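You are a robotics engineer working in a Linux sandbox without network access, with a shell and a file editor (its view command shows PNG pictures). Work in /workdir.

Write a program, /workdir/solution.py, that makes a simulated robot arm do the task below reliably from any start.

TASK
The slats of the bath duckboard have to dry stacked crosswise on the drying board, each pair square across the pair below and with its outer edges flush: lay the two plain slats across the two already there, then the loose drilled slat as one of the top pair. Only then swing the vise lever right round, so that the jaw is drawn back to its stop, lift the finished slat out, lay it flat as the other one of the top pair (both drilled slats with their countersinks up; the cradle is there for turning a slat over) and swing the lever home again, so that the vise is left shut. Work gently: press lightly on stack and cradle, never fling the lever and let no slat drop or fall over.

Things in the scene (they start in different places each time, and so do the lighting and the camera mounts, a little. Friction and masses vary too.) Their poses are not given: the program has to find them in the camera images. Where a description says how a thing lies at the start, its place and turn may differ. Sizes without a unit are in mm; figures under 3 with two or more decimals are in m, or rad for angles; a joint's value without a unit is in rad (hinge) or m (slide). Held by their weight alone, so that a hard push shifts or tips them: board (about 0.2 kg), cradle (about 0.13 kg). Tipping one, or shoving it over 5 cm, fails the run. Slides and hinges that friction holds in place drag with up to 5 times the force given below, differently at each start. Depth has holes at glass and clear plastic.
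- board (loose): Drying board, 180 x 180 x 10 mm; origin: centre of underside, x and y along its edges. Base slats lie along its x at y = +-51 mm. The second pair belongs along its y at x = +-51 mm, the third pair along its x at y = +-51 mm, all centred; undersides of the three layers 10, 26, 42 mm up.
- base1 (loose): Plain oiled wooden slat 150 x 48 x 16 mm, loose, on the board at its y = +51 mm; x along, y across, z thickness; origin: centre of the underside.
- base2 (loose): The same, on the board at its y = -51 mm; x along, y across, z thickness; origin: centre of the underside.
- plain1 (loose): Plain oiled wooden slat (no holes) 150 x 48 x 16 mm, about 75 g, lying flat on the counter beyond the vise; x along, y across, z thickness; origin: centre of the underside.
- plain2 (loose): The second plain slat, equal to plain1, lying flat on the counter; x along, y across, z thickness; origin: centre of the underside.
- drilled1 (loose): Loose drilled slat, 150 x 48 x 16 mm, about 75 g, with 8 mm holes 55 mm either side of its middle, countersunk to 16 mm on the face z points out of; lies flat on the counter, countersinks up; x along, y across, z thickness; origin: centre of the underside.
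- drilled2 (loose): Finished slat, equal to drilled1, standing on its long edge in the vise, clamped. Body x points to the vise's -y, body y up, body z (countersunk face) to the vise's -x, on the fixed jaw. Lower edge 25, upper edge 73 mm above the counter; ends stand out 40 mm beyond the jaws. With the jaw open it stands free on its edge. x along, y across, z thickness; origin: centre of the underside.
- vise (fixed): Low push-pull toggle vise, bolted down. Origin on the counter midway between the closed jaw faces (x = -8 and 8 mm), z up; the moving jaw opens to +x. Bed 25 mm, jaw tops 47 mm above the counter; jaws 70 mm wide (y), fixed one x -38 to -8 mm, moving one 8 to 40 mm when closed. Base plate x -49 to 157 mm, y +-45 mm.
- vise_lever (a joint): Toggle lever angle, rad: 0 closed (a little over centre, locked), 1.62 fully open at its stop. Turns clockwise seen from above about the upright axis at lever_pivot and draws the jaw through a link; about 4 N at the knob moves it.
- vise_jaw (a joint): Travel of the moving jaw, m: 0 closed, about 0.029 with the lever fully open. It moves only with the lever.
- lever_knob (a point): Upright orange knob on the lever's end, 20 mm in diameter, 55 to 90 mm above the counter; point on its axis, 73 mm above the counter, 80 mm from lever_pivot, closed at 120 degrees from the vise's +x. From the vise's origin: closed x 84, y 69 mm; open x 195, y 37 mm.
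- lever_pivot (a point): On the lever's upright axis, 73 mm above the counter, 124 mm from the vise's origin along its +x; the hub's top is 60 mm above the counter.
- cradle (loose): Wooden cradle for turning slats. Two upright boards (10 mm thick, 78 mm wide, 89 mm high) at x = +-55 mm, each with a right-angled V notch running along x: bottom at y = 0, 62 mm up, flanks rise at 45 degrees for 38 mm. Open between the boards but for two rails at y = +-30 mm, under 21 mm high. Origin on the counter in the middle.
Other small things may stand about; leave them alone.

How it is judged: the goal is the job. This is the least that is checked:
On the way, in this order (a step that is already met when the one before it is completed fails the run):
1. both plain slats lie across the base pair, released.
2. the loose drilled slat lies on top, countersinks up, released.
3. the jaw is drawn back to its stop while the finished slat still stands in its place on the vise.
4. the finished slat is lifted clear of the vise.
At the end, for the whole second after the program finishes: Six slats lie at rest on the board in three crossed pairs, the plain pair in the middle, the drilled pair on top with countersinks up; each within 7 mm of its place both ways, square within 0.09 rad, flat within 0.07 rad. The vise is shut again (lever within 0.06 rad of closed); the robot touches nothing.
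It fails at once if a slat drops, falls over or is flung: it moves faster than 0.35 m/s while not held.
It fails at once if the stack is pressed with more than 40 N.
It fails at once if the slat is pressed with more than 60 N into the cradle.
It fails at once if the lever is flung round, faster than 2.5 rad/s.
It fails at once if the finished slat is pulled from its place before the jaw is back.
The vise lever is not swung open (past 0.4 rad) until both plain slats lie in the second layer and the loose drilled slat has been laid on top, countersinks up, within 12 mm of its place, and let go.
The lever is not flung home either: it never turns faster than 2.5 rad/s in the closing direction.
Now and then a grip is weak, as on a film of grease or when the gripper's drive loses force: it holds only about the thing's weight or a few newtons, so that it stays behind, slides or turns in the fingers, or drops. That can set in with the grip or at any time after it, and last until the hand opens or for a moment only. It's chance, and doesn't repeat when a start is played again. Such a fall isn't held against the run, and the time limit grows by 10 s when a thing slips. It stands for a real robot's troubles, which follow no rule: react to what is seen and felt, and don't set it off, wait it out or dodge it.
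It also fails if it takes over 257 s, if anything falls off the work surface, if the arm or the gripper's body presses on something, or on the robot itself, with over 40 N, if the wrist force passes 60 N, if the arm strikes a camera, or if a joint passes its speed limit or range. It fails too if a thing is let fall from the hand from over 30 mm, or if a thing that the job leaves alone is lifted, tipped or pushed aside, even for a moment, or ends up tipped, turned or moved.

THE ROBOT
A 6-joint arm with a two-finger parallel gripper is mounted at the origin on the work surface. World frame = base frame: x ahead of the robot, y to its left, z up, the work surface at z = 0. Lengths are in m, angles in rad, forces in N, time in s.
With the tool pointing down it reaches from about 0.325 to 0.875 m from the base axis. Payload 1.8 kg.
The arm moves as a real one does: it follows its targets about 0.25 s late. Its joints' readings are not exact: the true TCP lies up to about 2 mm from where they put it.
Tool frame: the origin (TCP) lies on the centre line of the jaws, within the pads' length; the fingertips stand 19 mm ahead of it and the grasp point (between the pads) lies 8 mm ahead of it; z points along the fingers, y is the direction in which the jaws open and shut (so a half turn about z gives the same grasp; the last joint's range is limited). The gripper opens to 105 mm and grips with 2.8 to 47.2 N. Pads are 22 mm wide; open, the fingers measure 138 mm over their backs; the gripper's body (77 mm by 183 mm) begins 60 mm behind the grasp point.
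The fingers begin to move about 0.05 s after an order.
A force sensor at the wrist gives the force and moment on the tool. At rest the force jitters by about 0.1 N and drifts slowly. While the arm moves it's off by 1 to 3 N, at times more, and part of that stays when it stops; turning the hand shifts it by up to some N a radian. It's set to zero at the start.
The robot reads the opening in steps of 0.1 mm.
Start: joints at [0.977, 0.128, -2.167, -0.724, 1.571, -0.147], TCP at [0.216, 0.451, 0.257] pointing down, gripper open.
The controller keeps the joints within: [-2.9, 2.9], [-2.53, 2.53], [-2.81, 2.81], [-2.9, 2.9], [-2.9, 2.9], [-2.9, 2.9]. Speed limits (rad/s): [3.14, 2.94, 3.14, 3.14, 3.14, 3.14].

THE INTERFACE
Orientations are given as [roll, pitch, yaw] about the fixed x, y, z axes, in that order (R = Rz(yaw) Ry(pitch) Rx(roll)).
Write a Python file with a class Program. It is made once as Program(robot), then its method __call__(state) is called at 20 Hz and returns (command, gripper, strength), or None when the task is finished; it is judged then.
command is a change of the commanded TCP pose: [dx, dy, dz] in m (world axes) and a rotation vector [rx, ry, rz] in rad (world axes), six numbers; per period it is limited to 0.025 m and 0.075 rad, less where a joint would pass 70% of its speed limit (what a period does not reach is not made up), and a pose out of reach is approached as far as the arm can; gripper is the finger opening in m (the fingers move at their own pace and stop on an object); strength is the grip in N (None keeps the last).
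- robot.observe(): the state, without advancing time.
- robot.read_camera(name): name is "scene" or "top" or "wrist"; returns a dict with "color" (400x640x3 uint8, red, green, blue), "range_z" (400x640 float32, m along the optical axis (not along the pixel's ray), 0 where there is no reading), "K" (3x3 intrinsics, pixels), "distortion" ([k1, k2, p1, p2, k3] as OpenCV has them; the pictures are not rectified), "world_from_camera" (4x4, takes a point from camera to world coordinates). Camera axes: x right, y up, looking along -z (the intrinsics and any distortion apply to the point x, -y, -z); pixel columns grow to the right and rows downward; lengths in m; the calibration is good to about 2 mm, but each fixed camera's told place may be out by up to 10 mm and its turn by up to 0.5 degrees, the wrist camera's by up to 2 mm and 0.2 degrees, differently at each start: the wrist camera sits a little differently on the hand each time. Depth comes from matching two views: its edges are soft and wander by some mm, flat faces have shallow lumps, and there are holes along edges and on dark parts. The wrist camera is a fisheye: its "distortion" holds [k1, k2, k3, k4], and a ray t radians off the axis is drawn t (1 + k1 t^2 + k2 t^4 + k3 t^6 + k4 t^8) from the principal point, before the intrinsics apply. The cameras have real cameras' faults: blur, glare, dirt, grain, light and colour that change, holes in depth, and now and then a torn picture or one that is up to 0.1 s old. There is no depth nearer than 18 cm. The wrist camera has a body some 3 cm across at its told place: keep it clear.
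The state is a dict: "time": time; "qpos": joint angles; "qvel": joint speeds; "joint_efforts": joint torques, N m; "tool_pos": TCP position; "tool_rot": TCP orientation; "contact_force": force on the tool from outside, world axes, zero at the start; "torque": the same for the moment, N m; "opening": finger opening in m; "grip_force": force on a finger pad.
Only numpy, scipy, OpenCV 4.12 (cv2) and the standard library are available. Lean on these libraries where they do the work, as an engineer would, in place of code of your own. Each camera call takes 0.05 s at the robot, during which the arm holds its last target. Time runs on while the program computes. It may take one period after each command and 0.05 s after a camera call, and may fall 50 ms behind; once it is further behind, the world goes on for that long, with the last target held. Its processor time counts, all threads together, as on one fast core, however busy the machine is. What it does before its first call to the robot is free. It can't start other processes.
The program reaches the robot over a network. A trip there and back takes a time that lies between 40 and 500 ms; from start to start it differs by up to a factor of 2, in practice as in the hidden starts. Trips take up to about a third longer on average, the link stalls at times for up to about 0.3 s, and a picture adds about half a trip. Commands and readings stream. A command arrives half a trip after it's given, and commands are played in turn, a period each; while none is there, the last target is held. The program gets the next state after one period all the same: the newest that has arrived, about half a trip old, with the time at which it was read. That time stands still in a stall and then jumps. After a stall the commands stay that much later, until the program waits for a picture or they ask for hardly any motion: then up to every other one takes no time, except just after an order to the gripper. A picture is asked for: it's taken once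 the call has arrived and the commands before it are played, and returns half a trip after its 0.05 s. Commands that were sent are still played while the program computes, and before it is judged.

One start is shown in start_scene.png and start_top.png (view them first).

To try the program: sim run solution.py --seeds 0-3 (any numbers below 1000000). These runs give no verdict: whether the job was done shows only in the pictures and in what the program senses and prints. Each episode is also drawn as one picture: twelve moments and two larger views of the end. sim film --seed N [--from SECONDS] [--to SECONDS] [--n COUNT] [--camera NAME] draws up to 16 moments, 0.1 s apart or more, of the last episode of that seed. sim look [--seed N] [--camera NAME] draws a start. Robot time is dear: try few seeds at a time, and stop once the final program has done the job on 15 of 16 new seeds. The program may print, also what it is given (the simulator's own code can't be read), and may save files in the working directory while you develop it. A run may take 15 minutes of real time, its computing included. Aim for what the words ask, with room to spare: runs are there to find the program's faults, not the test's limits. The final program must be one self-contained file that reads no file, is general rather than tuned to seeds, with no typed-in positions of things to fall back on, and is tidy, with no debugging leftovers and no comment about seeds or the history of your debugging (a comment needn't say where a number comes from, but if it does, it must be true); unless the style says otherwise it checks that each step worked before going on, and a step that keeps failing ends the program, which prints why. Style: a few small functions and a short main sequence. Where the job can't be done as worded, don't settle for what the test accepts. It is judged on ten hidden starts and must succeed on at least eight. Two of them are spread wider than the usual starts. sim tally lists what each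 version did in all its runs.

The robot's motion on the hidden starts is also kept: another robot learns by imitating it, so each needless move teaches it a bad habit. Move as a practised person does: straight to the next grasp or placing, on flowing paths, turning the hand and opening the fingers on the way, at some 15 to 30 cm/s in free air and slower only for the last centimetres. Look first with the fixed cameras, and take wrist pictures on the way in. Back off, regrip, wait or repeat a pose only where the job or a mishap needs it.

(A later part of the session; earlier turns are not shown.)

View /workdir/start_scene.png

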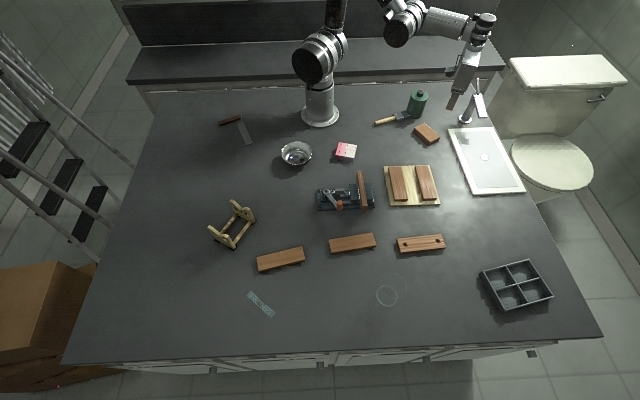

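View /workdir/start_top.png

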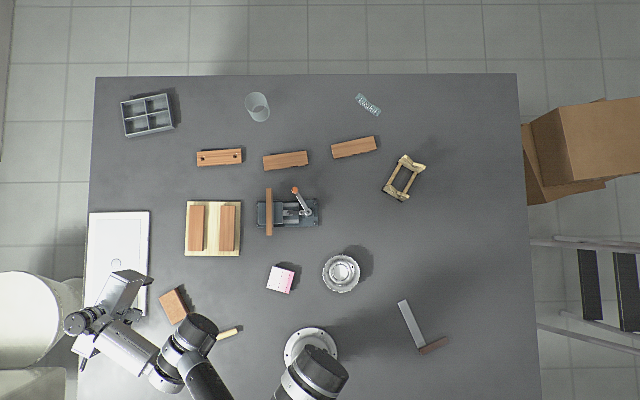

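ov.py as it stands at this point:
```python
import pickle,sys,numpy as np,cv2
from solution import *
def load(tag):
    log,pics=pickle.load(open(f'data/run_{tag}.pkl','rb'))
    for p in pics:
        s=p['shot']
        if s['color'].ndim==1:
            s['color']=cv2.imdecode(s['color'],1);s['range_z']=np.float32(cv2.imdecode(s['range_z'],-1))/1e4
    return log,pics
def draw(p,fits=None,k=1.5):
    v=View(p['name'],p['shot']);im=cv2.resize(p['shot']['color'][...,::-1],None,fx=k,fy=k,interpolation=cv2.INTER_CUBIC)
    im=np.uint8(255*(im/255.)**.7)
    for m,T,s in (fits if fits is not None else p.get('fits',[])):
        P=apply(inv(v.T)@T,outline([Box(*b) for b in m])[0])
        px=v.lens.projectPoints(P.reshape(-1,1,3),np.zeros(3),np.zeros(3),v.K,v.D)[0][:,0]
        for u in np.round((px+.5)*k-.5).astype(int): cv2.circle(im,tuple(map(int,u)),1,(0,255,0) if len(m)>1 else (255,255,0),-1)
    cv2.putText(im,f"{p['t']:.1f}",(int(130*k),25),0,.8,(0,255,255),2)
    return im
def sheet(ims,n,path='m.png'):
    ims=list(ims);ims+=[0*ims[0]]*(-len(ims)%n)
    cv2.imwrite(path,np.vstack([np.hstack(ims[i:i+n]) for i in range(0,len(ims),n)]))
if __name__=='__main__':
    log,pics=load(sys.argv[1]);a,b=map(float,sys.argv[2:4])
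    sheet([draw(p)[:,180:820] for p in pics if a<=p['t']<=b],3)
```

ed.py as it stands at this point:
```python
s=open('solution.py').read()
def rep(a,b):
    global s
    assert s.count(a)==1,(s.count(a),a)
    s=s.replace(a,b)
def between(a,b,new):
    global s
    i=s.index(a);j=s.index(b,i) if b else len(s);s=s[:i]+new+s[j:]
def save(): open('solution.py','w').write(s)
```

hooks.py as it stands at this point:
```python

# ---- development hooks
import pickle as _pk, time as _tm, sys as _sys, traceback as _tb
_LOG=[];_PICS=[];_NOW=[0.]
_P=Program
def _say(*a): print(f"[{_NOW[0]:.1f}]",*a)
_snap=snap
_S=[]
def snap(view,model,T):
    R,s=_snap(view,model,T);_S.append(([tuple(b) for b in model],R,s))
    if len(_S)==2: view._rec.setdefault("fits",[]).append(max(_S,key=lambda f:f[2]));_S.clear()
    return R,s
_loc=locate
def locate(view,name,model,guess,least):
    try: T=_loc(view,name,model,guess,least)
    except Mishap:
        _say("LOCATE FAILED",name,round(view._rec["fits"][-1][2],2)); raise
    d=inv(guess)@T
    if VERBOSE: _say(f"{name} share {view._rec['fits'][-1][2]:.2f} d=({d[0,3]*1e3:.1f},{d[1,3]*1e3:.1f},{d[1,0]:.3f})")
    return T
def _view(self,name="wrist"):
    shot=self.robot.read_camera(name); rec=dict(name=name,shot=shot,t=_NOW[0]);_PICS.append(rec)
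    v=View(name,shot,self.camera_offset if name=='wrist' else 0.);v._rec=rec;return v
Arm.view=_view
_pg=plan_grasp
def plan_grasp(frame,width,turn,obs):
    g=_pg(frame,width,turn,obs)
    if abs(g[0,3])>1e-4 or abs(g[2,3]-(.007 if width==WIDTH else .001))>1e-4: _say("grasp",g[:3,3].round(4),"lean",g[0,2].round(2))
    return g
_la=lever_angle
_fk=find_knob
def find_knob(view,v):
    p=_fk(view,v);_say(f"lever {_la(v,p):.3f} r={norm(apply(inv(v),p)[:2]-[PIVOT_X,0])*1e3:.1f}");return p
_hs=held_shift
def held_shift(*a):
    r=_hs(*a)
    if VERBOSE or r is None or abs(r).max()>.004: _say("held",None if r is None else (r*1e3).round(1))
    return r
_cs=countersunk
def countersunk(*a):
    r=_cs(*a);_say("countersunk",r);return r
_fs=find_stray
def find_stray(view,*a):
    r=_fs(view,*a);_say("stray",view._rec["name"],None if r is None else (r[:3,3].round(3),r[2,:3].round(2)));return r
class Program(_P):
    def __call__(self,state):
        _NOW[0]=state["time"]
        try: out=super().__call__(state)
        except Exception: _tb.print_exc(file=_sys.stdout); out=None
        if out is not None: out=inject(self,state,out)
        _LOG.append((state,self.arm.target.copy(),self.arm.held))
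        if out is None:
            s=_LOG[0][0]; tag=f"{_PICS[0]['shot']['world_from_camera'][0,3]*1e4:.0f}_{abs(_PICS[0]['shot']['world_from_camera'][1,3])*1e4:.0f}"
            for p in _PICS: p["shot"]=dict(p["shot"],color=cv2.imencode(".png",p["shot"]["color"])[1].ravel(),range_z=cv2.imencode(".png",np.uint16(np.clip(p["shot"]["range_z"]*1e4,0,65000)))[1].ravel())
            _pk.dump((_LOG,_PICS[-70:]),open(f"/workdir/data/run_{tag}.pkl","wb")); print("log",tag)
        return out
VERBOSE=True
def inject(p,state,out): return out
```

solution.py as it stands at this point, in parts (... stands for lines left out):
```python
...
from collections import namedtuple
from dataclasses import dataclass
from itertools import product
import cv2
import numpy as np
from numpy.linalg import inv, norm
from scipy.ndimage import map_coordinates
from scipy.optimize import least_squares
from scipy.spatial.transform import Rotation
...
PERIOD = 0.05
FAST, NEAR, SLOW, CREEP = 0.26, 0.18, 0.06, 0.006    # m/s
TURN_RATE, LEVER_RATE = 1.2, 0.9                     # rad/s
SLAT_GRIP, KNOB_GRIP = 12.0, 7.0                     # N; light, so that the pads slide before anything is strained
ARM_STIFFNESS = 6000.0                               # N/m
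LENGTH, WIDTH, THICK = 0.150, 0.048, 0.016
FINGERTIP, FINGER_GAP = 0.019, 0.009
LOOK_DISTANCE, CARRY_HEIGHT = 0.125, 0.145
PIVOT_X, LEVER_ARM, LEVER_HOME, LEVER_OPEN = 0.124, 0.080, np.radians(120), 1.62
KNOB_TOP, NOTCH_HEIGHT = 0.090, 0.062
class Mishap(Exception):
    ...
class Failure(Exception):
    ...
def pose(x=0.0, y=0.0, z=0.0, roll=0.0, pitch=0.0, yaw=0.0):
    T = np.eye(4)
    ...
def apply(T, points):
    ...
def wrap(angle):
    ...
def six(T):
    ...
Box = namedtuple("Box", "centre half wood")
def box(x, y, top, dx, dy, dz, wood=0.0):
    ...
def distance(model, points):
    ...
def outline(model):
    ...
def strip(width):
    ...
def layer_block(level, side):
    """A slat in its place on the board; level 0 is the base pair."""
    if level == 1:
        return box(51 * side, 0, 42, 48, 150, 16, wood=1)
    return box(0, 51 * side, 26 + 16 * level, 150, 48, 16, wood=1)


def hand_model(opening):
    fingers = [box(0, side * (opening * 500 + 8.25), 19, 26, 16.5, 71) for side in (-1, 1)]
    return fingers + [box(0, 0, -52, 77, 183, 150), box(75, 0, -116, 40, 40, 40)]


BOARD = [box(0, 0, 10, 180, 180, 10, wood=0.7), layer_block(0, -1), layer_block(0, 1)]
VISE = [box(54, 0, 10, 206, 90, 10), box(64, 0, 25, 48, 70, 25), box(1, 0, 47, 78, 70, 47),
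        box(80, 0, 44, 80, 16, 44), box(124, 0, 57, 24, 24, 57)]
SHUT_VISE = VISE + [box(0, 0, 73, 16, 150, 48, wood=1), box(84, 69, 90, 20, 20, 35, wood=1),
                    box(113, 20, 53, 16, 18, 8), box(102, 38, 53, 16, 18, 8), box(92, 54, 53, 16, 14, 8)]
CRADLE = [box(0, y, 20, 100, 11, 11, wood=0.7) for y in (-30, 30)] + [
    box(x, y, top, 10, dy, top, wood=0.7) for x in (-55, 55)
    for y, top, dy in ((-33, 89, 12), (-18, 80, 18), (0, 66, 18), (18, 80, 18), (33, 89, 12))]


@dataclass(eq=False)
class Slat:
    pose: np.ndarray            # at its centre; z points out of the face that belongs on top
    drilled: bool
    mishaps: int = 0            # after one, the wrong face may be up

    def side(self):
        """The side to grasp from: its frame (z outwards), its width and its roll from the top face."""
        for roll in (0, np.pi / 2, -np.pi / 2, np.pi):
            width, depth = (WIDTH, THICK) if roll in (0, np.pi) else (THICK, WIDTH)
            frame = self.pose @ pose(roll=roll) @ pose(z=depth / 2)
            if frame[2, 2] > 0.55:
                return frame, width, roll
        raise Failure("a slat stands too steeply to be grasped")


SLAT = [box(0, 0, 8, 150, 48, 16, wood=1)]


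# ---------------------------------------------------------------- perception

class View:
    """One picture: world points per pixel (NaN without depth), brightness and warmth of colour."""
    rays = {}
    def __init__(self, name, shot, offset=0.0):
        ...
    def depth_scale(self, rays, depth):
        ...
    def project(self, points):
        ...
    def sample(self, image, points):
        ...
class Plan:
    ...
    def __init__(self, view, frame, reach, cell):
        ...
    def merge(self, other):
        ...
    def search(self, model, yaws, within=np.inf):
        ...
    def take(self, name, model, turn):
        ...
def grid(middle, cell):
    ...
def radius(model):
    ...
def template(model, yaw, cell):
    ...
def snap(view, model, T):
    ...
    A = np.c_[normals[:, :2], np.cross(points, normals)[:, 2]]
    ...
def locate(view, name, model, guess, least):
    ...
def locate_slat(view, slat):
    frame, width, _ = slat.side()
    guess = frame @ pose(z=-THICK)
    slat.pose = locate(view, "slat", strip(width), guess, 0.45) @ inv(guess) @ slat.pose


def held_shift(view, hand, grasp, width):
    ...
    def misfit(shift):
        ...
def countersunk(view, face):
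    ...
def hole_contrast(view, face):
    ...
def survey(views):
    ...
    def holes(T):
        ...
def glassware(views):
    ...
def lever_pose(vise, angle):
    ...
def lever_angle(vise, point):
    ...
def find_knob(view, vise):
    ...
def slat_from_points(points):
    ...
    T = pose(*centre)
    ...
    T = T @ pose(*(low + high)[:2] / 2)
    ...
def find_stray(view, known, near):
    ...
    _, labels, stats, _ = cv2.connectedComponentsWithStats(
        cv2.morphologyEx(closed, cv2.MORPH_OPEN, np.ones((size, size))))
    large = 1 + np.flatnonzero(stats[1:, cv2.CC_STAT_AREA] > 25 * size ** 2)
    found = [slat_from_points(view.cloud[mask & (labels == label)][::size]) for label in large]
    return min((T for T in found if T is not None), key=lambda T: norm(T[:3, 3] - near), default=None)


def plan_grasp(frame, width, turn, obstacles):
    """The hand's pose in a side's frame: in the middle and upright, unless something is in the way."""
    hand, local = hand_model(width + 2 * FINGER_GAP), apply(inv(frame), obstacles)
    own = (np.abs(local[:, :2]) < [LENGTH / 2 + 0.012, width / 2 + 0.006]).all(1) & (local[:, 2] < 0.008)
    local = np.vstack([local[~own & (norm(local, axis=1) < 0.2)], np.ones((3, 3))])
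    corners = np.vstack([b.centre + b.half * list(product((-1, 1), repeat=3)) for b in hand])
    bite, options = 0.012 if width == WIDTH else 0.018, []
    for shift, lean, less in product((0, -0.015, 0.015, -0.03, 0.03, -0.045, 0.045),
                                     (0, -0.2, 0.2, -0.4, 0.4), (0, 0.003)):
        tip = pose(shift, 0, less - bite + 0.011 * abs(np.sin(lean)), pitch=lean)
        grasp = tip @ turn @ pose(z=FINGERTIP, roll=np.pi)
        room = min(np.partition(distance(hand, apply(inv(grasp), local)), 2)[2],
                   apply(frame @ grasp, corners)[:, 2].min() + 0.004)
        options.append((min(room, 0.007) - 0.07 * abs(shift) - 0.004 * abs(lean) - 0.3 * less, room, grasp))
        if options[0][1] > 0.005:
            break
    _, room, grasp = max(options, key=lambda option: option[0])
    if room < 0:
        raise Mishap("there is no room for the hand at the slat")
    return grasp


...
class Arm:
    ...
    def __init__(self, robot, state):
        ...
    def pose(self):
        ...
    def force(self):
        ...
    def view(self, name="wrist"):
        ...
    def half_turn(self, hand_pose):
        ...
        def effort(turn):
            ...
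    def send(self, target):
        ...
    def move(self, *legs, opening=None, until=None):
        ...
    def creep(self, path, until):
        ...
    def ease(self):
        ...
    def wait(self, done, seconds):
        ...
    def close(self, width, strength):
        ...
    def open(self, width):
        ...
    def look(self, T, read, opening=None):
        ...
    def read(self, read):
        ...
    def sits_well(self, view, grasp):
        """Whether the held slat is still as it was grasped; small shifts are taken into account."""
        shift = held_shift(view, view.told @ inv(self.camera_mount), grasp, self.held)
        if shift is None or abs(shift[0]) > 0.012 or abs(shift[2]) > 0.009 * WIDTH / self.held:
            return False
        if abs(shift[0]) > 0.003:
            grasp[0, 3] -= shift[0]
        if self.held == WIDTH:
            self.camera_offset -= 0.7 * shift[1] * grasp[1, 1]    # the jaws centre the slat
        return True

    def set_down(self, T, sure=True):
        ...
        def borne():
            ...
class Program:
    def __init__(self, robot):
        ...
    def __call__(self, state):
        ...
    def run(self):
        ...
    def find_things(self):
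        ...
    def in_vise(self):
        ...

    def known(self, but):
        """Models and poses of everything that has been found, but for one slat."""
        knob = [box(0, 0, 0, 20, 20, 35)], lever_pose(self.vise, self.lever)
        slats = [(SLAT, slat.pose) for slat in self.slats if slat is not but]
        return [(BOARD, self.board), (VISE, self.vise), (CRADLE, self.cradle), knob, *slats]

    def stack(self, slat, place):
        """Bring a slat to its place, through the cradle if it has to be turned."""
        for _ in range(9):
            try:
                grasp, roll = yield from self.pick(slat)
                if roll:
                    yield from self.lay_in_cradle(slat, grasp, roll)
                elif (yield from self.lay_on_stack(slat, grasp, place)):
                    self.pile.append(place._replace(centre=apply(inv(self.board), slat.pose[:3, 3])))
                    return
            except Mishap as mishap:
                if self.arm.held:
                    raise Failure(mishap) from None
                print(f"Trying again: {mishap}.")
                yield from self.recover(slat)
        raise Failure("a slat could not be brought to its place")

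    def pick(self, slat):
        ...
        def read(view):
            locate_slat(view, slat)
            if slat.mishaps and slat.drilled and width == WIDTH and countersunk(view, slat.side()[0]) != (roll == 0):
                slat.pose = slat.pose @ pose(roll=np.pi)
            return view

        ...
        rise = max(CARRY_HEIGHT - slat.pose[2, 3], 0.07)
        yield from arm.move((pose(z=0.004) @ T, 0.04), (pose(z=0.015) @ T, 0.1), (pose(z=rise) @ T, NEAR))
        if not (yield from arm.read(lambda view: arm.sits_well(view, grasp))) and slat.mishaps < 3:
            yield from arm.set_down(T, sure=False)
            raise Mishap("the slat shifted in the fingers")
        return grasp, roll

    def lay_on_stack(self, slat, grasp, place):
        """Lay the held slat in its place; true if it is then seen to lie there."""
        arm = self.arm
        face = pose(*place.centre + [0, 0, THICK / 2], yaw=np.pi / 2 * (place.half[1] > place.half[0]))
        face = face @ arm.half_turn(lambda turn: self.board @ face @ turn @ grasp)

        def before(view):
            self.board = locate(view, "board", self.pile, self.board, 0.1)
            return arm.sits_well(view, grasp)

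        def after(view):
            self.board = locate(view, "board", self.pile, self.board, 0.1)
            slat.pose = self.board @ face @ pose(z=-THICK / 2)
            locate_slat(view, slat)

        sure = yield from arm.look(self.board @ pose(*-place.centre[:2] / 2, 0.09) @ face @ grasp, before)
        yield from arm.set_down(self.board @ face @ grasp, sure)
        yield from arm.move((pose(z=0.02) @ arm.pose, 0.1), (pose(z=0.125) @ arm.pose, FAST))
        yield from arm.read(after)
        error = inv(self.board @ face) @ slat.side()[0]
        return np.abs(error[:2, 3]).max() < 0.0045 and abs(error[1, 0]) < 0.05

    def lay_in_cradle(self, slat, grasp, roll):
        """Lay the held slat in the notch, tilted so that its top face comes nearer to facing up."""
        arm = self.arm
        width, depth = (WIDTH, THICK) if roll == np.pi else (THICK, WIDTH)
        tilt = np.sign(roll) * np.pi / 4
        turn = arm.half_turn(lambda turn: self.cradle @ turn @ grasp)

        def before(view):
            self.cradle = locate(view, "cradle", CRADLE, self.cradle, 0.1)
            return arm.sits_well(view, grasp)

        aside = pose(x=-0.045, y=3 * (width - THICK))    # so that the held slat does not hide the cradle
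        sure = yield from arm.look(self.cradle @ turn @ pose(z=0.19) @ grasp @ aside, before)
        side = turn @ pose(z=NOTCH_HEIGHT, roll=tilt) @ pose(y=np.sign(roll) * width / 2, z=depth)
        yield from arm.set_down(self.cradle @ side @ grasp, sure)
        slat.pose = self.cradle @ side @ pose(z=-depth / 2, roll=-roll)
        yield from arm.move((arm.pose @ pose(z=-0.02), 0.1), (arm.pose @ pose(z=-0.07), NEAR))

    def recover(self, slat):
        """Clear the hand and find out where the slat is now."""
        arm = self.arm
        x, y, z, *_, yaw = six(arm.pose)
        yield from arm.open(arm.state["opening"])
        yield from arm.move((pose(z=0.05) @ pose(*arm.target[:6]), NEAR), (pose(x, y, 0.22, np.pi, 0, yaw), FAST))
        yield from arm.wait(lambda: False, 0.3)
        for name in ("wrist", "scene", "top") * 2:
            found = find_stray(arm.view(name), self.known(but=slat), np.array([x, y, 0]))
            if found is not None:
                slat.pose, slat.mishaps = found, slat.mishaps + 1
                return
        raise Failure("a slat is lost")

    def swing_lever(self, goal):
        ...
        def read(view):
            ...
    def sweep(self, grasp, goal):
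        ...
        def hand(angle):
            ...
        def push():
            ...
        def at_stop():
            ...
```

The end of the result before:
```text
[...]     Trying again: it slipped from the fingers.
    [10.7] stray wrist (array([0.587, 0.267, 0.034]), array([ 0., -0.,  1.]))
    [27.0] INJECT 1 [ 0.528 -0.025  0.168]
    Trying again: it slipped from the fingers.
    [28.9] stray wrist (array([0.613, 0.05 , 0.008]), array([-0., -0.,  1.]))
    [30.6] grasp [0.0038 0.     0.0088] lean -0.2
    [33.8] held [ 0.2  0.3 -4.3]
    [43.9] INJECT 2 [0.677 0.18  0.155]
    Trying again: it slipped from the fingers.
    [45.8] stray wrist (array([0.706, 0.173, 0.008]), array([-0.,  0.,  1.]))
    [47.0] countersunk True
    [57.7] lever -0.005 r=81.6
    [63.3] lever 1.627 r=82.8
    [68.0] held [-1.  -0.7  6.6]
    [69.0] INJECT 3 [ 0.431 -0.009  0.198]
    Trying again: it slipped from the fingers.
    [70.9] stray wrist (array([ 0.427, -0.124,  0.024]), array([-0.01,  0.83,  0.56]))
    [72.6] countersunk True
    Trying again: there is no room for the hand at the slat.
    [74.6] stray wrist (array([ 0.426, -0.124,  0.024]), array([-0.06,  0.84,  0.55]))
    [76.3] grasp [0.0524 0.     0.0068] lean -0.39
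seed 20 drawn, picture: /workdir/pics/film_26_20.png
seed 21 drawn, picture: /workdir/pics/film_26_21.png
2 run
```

```bash
cd /workdir; python3 - <<'E'
from ov import *
log,pics=load('3702_201')
sheet([draw(p,k=1) for p in pics if round(p['t'],1) in (9.3,10.3,21.3,28.1,29.1,46.2,47.6,49.7,54.0)],3)
E
sim film --seed 21 --from 68.5 --to 77.6 --n 12 --camera wrist
```

View /workdir/m.png

View /workdir/pics/film_26_21.png

```text
picture: /workdir/pics/part_2_21.png
```

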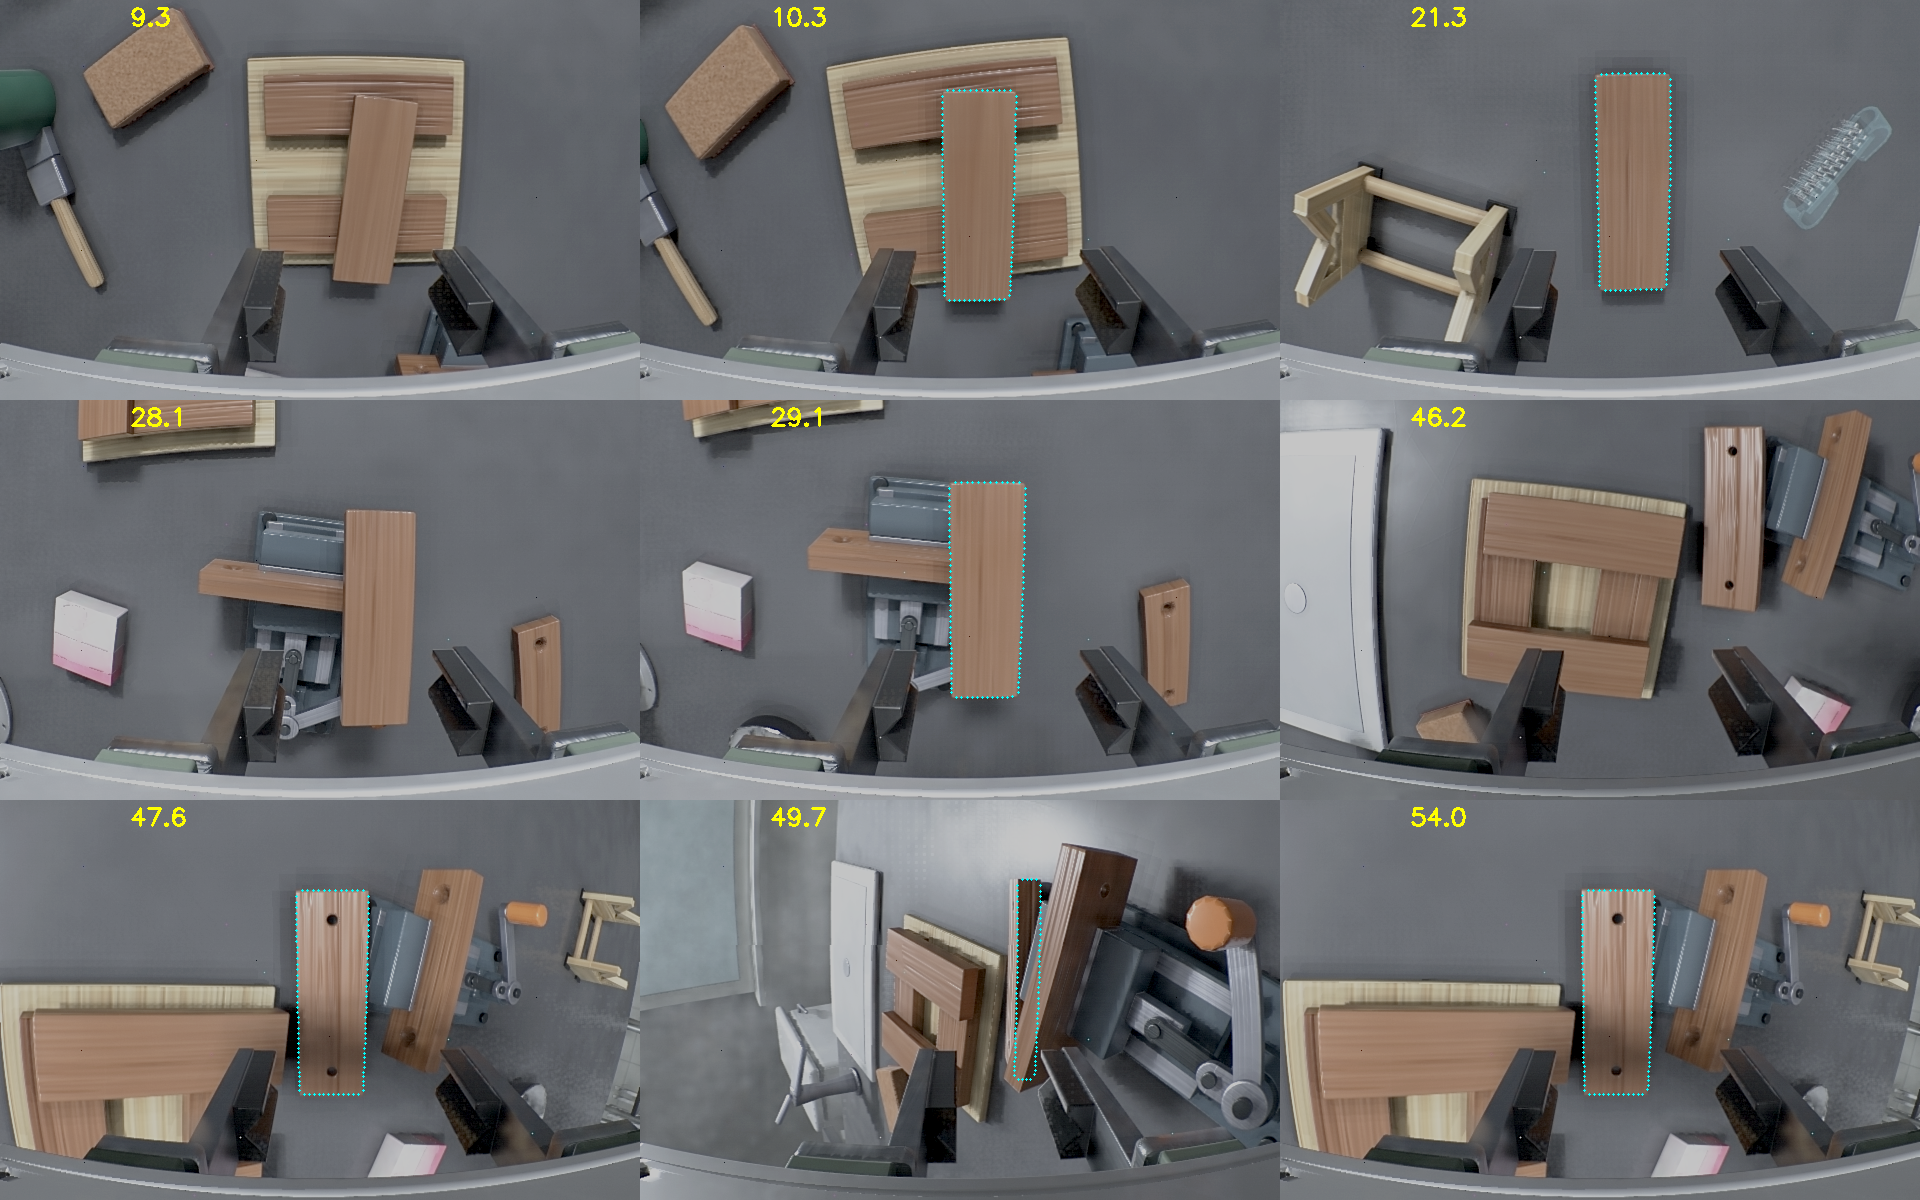

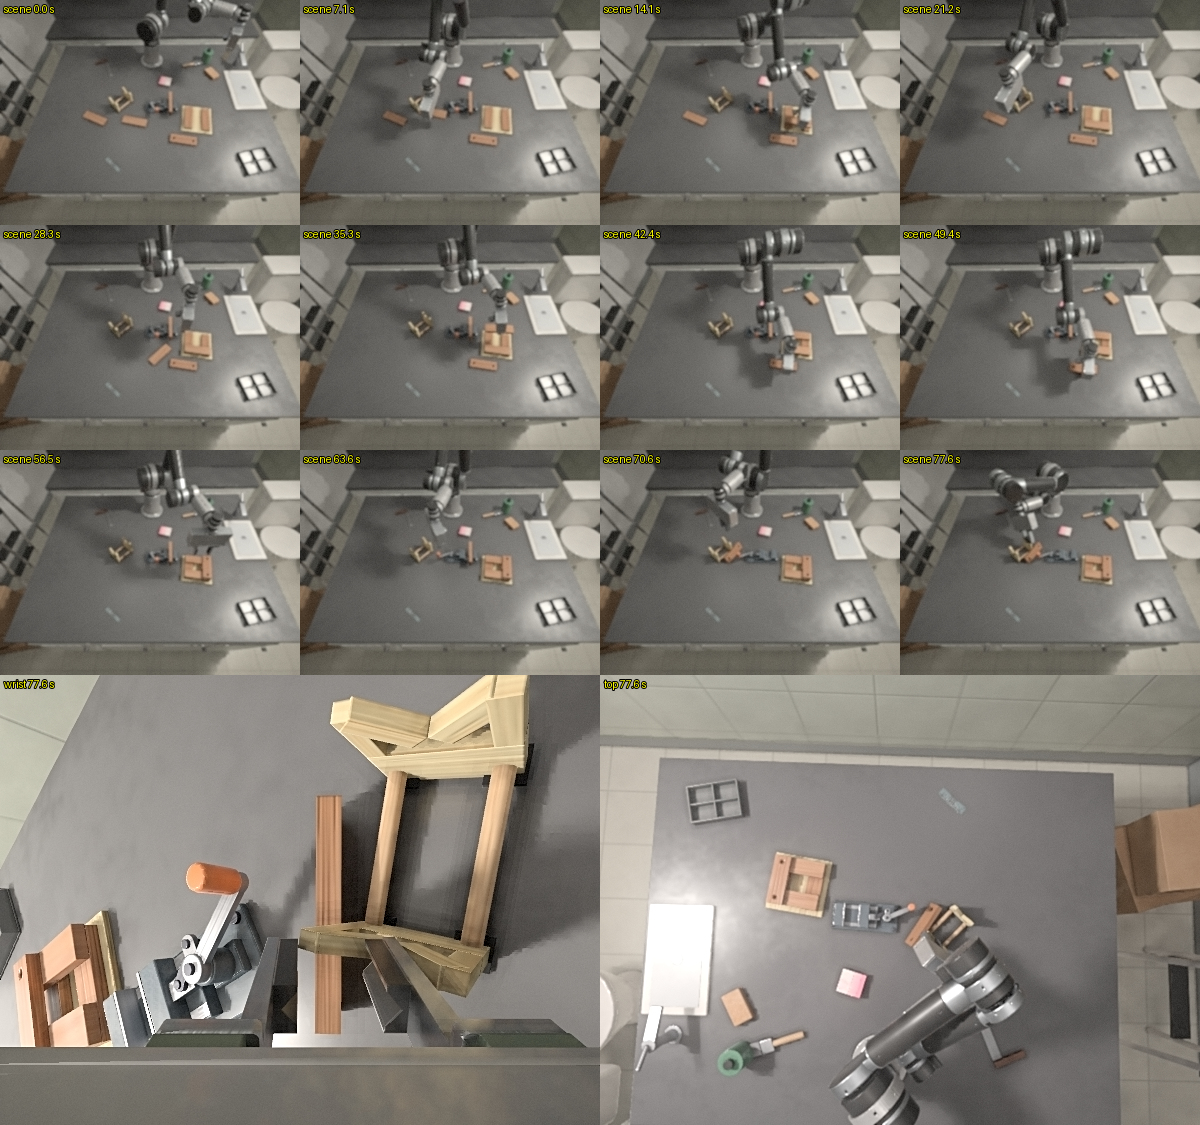

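```bash
cd /workdir; python3 - <<'E'
from ed import *
between("    def side(self):","SLAT = [",'''    def side(self, roll=None):
        """The slat as seen from a direction rolled about its length; by default, the best to grasp from."""
        if roll is None:
            sides = [self.side(roll) for roll in SQUARE_ROLLS]
            return max(sides, key=lambda side: min(side.frame[2, 2], 0.62))
        c, s = np.abs([np.cos(roll), np.sin(roll)]).round(9)
        width, depth = c * WIDTH + s * THICK, s * WIDTH + c * THICK
        return Side(self.pose @ pose(roll=roll) @ pose(z=depth / 2), width, depth, roll)

    def upright_side(self):
        return self.side(np.arctan2(-self.pose[2, 1], self.pose[2, 2]))


''')
rep('''@dataclass(eq=False)''','''Side = namedtuple("Side", "frame width depth roll")    # the frame's z points out of the side
SQUARE_ROLLS = (0, np.pi / 2, -np.pi / 2, np.pi)       # top face, edges, underside


@dataclass(eq=False)''')
rep("\n\nSLAT = [box(0, 0, 8, 150, 48, 16, wood=1)]\n","")
rep("BOARD = [box","SLAT = [box(0, 0, 8, 150, 48, 16, wood=1)]\nBOARD = [box")
rep('''    frame, width, _ = slat.side()
    guess = frame @ pose(z=-THICK)
    slat.pose = locate(view, "slat", strip(width), guess''','''    side = slat.side()
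    guess = side.frame @ pose(z=-THICK)
    slat.pose = locate(view, "slat", strip(side.width), guess''')
rep("box(0, 0, -52, 77, 183, 150), box(75, 0, -116, 40, 40, 40)]","box(0, 0, -52, 77, 183, 300), box(75, 0, -116, 40, 40, 200)]")
rep('''def hand_model(opening):
''','''def hand_model(opening):
    """Fingers, body and camera in the tool frame, with the space that they come in through."""
''')
between("def plan_grasp(","    corners =",'''def plan_grasp(side, turn, obstacles):
    """The hand's pose in a side's frame, central and square if there is room; None if there is none at all."""
    frame, width, depth, _ = side
    hand, local = hand_model(width + 2 * FINGER_GAP), apply(inv(frame), obstacles)
    own = (np.abs(local[:, :2]) < [LENGTH / 2 + 0.012, width / 2 + 0.006]).all(1) & (local[:, 2] < 0.008)
    local = np.vstack([local[~own & (norm(local, axis=1) < 0.2)], np.ones((3, 3))])
''')
rep("0.012 if width == WIDTH else 0.018, []","0.018 if width == THICK else depth - 0.004, []")
rep('''    if room < 0:
        raise Mishap("there is no room for the hand at the slat")
    return grasp
''','''    return grasp if room > 0 else None
''')
rep('''        shift = held_shift(view, view.told''','''        if self.held not in (WIDTH, THICK):
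            return False
        shift = held_shift(view, view.told''')
between("    def stack(self","    def lay_on_stack",'''    def obstacles(self, view, but):
        """Points that the hand must miss: those in the picture, the glass and the known things."""
        seen = view.cloud[::4, ::4].reshape(-1, 3)
        tops = np.vstack([apply(T, outline(model)[0]) for model, T in self.known(but)])
        walls = [tops[tops[:, 2] > 0.06] * [1, 1, share] for share in (0.8, 0.6, 0.4)]
        return np.vstack([seen[seen[:, 2] > 0.006], self.glass, tops, *walls])

    def stack(self, slat, place):
        """Bring a slat to its place, through the cradle if it has to be turned."""
        for _ in range(9):
            try:
                side, grasp = yield from self.approach(slat)
                yield from self.pick(slat, side, grasp)
                if side.roll:
                    yield from self.lay_in_cradle(slat, side, grasp)
                elif (yield from self.lay_on_stack(slat, grasp, place)):
                    self.pile.append(place._replace(centre=apply(inv(self.board), slat.pose[:3, 3])))
                    return
            except Mishap as mishap:
                if self.arm.held:
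                    raise Failure(mishap) from None
                print(f"Trying again: {mishap}.")
                yield from self.recover(slat)
        raise Failure("a slat could not be brought to its place")

    def approach(self, slat):
        """Look at a slat on the way in; gives the side to take it by and the hand's pose in that side's frame."""
        arm, seen, above = self.arm, slat.side(), pose(z=LOOK_DISTANCE, roll=np.pi)
        turn = arm.half_turn(lambda turn: seen.frame @ turn @ above)
        hover = seen.frame @ turn @ above
        hover[2, 3] = max(hover[2, 3], 0.14)

        def read(view):
            locate_slat(view, slat)
            if slat.mishaps and slat.drilled and seen.width == WIDTH:
                if countersunk(view, slat.side().frame) != (seen.roll == 0):
                    slat.pose = slat.pose @ pose(roll=np.pi)
            return self.obstacles(view, but=slat)

        obstacles = yield from arm.look(hover, read, opening=seen.width + 2 * FINGER_GAP)
        if slat.side().width != seen.width:
            return (yield from self.approach(slat))
        for side in (slat.side(), slat.upright_side()):    # a leaning slat is taken by its corners
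            grasp = plan_grasp(side, turn, obstacles)
            if grasp is not None:
                return side, grasp
        raise Mishap("there is no room for the hand at the slat")

    def pick(self, slat, side, grasp):
        """Grasp and lift a slat, and bring the grasp up to date with what is felt and seen."""
        arm, unloaded = self.arm, self.arm.force
        legs = [(side.frame @ pose(z=z) @ grasp, speed) for z, speed in ((0.04, NEAR), (0.01, 0.1), (0, SLOW))]
        if (yield from arm.move(*legs, opening=side.width + 2 * FINGER_GAP,
                                until=lambda: norm(arm.force - unloaded) > 12)):
            yield from arm.ease()
            raise Mishap("the hand met something on its way in")
        strain = yield from arm.close(side.width, SLAT_GRIP)
        T = pose(*strain[:2] / ARM_STIFFNESS) @ side.frame @ grasp
        grasp[[0, 2], 3] = (inv(side.frame) @ arm.pose)[[0, 2], 3]
        rise = max(CARRY_HEIGHT - slat.pose[2, 3], 0.07)
        yield from arm.move(*((pose(z=z) @ T, speed) for z, speed in ((0.004, 0.04), (0.015, 0.1), (rise, NEAR))))
        sits_well = yield from arm.read(lambda view: arm.sits_well(view, grasp))
        if not sits_well and side.roll in SQUARE_ROLLS and slat.mishaps < 3:
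            yield from arm.set_down(T, sure=False)
            raise Mishap("the slat shifted in the fingers")

''')
rep("slat.side()[0]\n","slat.side().frame\n")
between("    def lay_in_cradle","    def recover",'''    def lay_in_cradle(self, slat, side, grasp):
        """Lay the held slat in the notch, with its top face as far up as the hand's tilt allows."""
        arm = self.arm
        roll = next(roll for roll in np.radians([45, -45, 135, -135]) if abs(wrap(roll + side.roll)) < 0.8)
        turn = arm.half_turn(lambda turn: self.cradle @ turn @ grasp)
        seat = turn @ pose(-0.3 * grasp[0, 3], np.sin(2 * roll) * (WIDTH - THICK) / 8 ** 0.5,
                           NOTCH_HEIGHT + (WIDTH + THICK) / 8 ** 0.5, roll=roll)

        def before(view):
            self.cradle = locate(view, "cradle", CRADLE, self.cradle, 0.1)
            return arm.sits_well(view, grasp)

        aside = pose(x=-0.045, y=3 * (side.width - THICK))    # so that the held slat does not hide the cradle
        sure = yield from arm.look(self.cradle @ turn @ pose(z=0.19) @ grasp @ aside, before)
        slat.pose = self.cradle @ seat
        yield from arm.set_down(slat.side(side.roll).frame @ grasp, sure)
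        yield from arm.move((arm.pose @ pose(z=-0.02), 0.1), (arm.pose @ pose(z=-0.07), NEAR))

''')
rep("2, 0.09) @ face","2, 0.08) @ face")
save()
h=open('hooks.py').read()
h=h[:h.index("def plan_grasp")]+'''def plan_grasp(side,turn,obs):
    g=_pg(side,turn,obs)
    if g is None or abs(g[0,3])>1e-4 or abs(g[2,3]-(.007 if side.width==WIDTH else .001))>1e-4: _say("grasp roll",round(side.roll,2),g if g is None else (g[:3,3].round(4),g[0,2].round(2)))
    return g
'''+h[h.index("_la=lever_angle"):]
open('hooks.py','w').write(h)
E
cat solution.py hooks.py inj.py > dev.py; cat >> dev.py <<'E'
DROPS=[lambda p,x:len(p.pile)==5 and _b(p,x)<.17 and x[2]>.14,
 lambda p,x:len(p.pile)==6 and _c(p,x)<.26 and x[2]>.14]
E
sim run dev.py --seeds 20,22
```

```text
seed 20: ran (56.2 s, 1.72 s of it while the program computed)
  peaks (forces smoothed over 0.04 s; joint_speed as a share of its limit): {'wrist_N': 8.95, 'joint_speed': 0.48}
  printed:
    [15.2] grasp roll 0 (array([0.0074, 0.    , 0.0128]), np.float64(-0.39))
    [32.7] INJECT 0 [0.456 0.241 0.173]
    Trying again: it slipped from the fingers.
    [34.4] stray wrist (array([0.428, 0.243, 0.008]), array([-0.  , -0.01,  1.  ]))
    [35.7] countersunk False
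    [35.7] grasp roll 3.14 None
    [35.7] grasp roll -3.13 None
    Trying again: there is no room for the hand at the slat.
    [37.1] stray wrist (array([0.428, 0.242, 0.008]), array([ 0.  , -0.01,  1.  ]))
    [38.1] countersunk False
    [38.1] grasp roll 3.14 None
    [38.1] grasp roll -3.14 None
    Trying again: there is no room for the hand at the slat.
    [39.6] stray wrist (array([0.428, 0.242, 0.008]), array([-0., -0.,  1.]))
    [40.6] countersunk False
    [40.6] grasp roll 3.14 None
    [40.6] grasp roll -3.14 None
    Trying again: there is no room for the hand at the slat.
    [42.1] stray wrist (array([0.429, 0.243, 0.008]), array([0., 0., 1.]))
    [43.2] countersunk False
    [43.2] grasp roll 3.14 None
    [43.2] grasp roll 3.14 None
    Trying again: there is no room for the hand at the slat.
    [44.6] stray wrist (array([0.428, 0.242, 0.008]), array([ 0.  , -0.01,  1.  ]))
    [45.6] countersunk False
    [45.6] grasp roll 3.14 None
    [45.6] grasp roll -3.13 None
    Trying again: there is no room for the hand at the slat.
    [47.0] stray wrist (array([0.428, 0.242, 0.008]), array([ 0., -0.,  1.]))
    [48.1] countersunk False
    [48.1] grasp roll 3.14 None
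    [48.1] grasp roll -3.14 None
    Trying again: there is no room for the hand at the slat.
    [49.5] stray wrist (array([0.428, 0.242, 0.008]), array([ 0., -0.,  1.]))
    [50.6] countersunk False
    [50.6] grasp roll 3.14 None
    [50.6] grasp roll -3.14 None
    Trying again: there is no room for the hand at the slat.
    [52.0] stray wrist (array([0.428, 0.242, 0.008]), array([-0.  , -0.01,  1.  ]))
    [53.1] countersunk False
    [53.1] grasp roll 3.14 None
    [53.1] grasp roll -3.13 None
    Trying again: there is no room for the hand at the slat.
    [54.5] stray wrist (array([0.428, 0.242, 0.008]), array([ 0.  , -0.01,  1.  ]))
    Stopped: a slat could not be brought to its place.
    log 3702_201
seed 22: ran (80.92 s, 1.25 s of it while the program computed)
  peaks (forces smoothed over 0.04 s; joint_speed as a share of its limit): {'wrist_N': 18.05, 'joint_speed': 0.45}
  printed:
    [31.9] INJECT 0 [0.576 0.311 0.165]
    Trying again: it slipped from the fingers.
    [33.8] stray wrist (array([0.551, 0.313, 0.013]), array([-0.  , -0.22,  0.97]))
    [35.1] countersunk True
    [35.1] grasp roll 0 (array([-0.015,  0.   ,  0.01 ]), np.float64(0.0))
    [45.4] lever -0.010 r=81.6
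    [51.1] lever 1.625 r=81.3
    [55.9] held [-0.3 -0.3  4.2]
    [57.3] INJECT 1 [ 0.398 -0.093  0.198]
    Trying again: it slipped from the fingers.
    [59.3] stray wrist (array([ 0.367, -0.213,  0.008]), array([-0.  , -0.01,  1.  ]))
    [60.3] countersunk True
    [60.3] grasp roll 0 (array([-0.0338,  0.    ,  0.0088]), np.float64(0.2))
    [73.1] lever 1.628 r=81.3
    [79.2] lever -0.001 r=81.4
    Done: the slats are stacked and the vise is shut.
    log 3633_476
seed 20 drawn, picture: /workdir/pics/film_28_20.png
seed 22 drawn, picture: /workdir/pics/film_28_22.png
2 run
```

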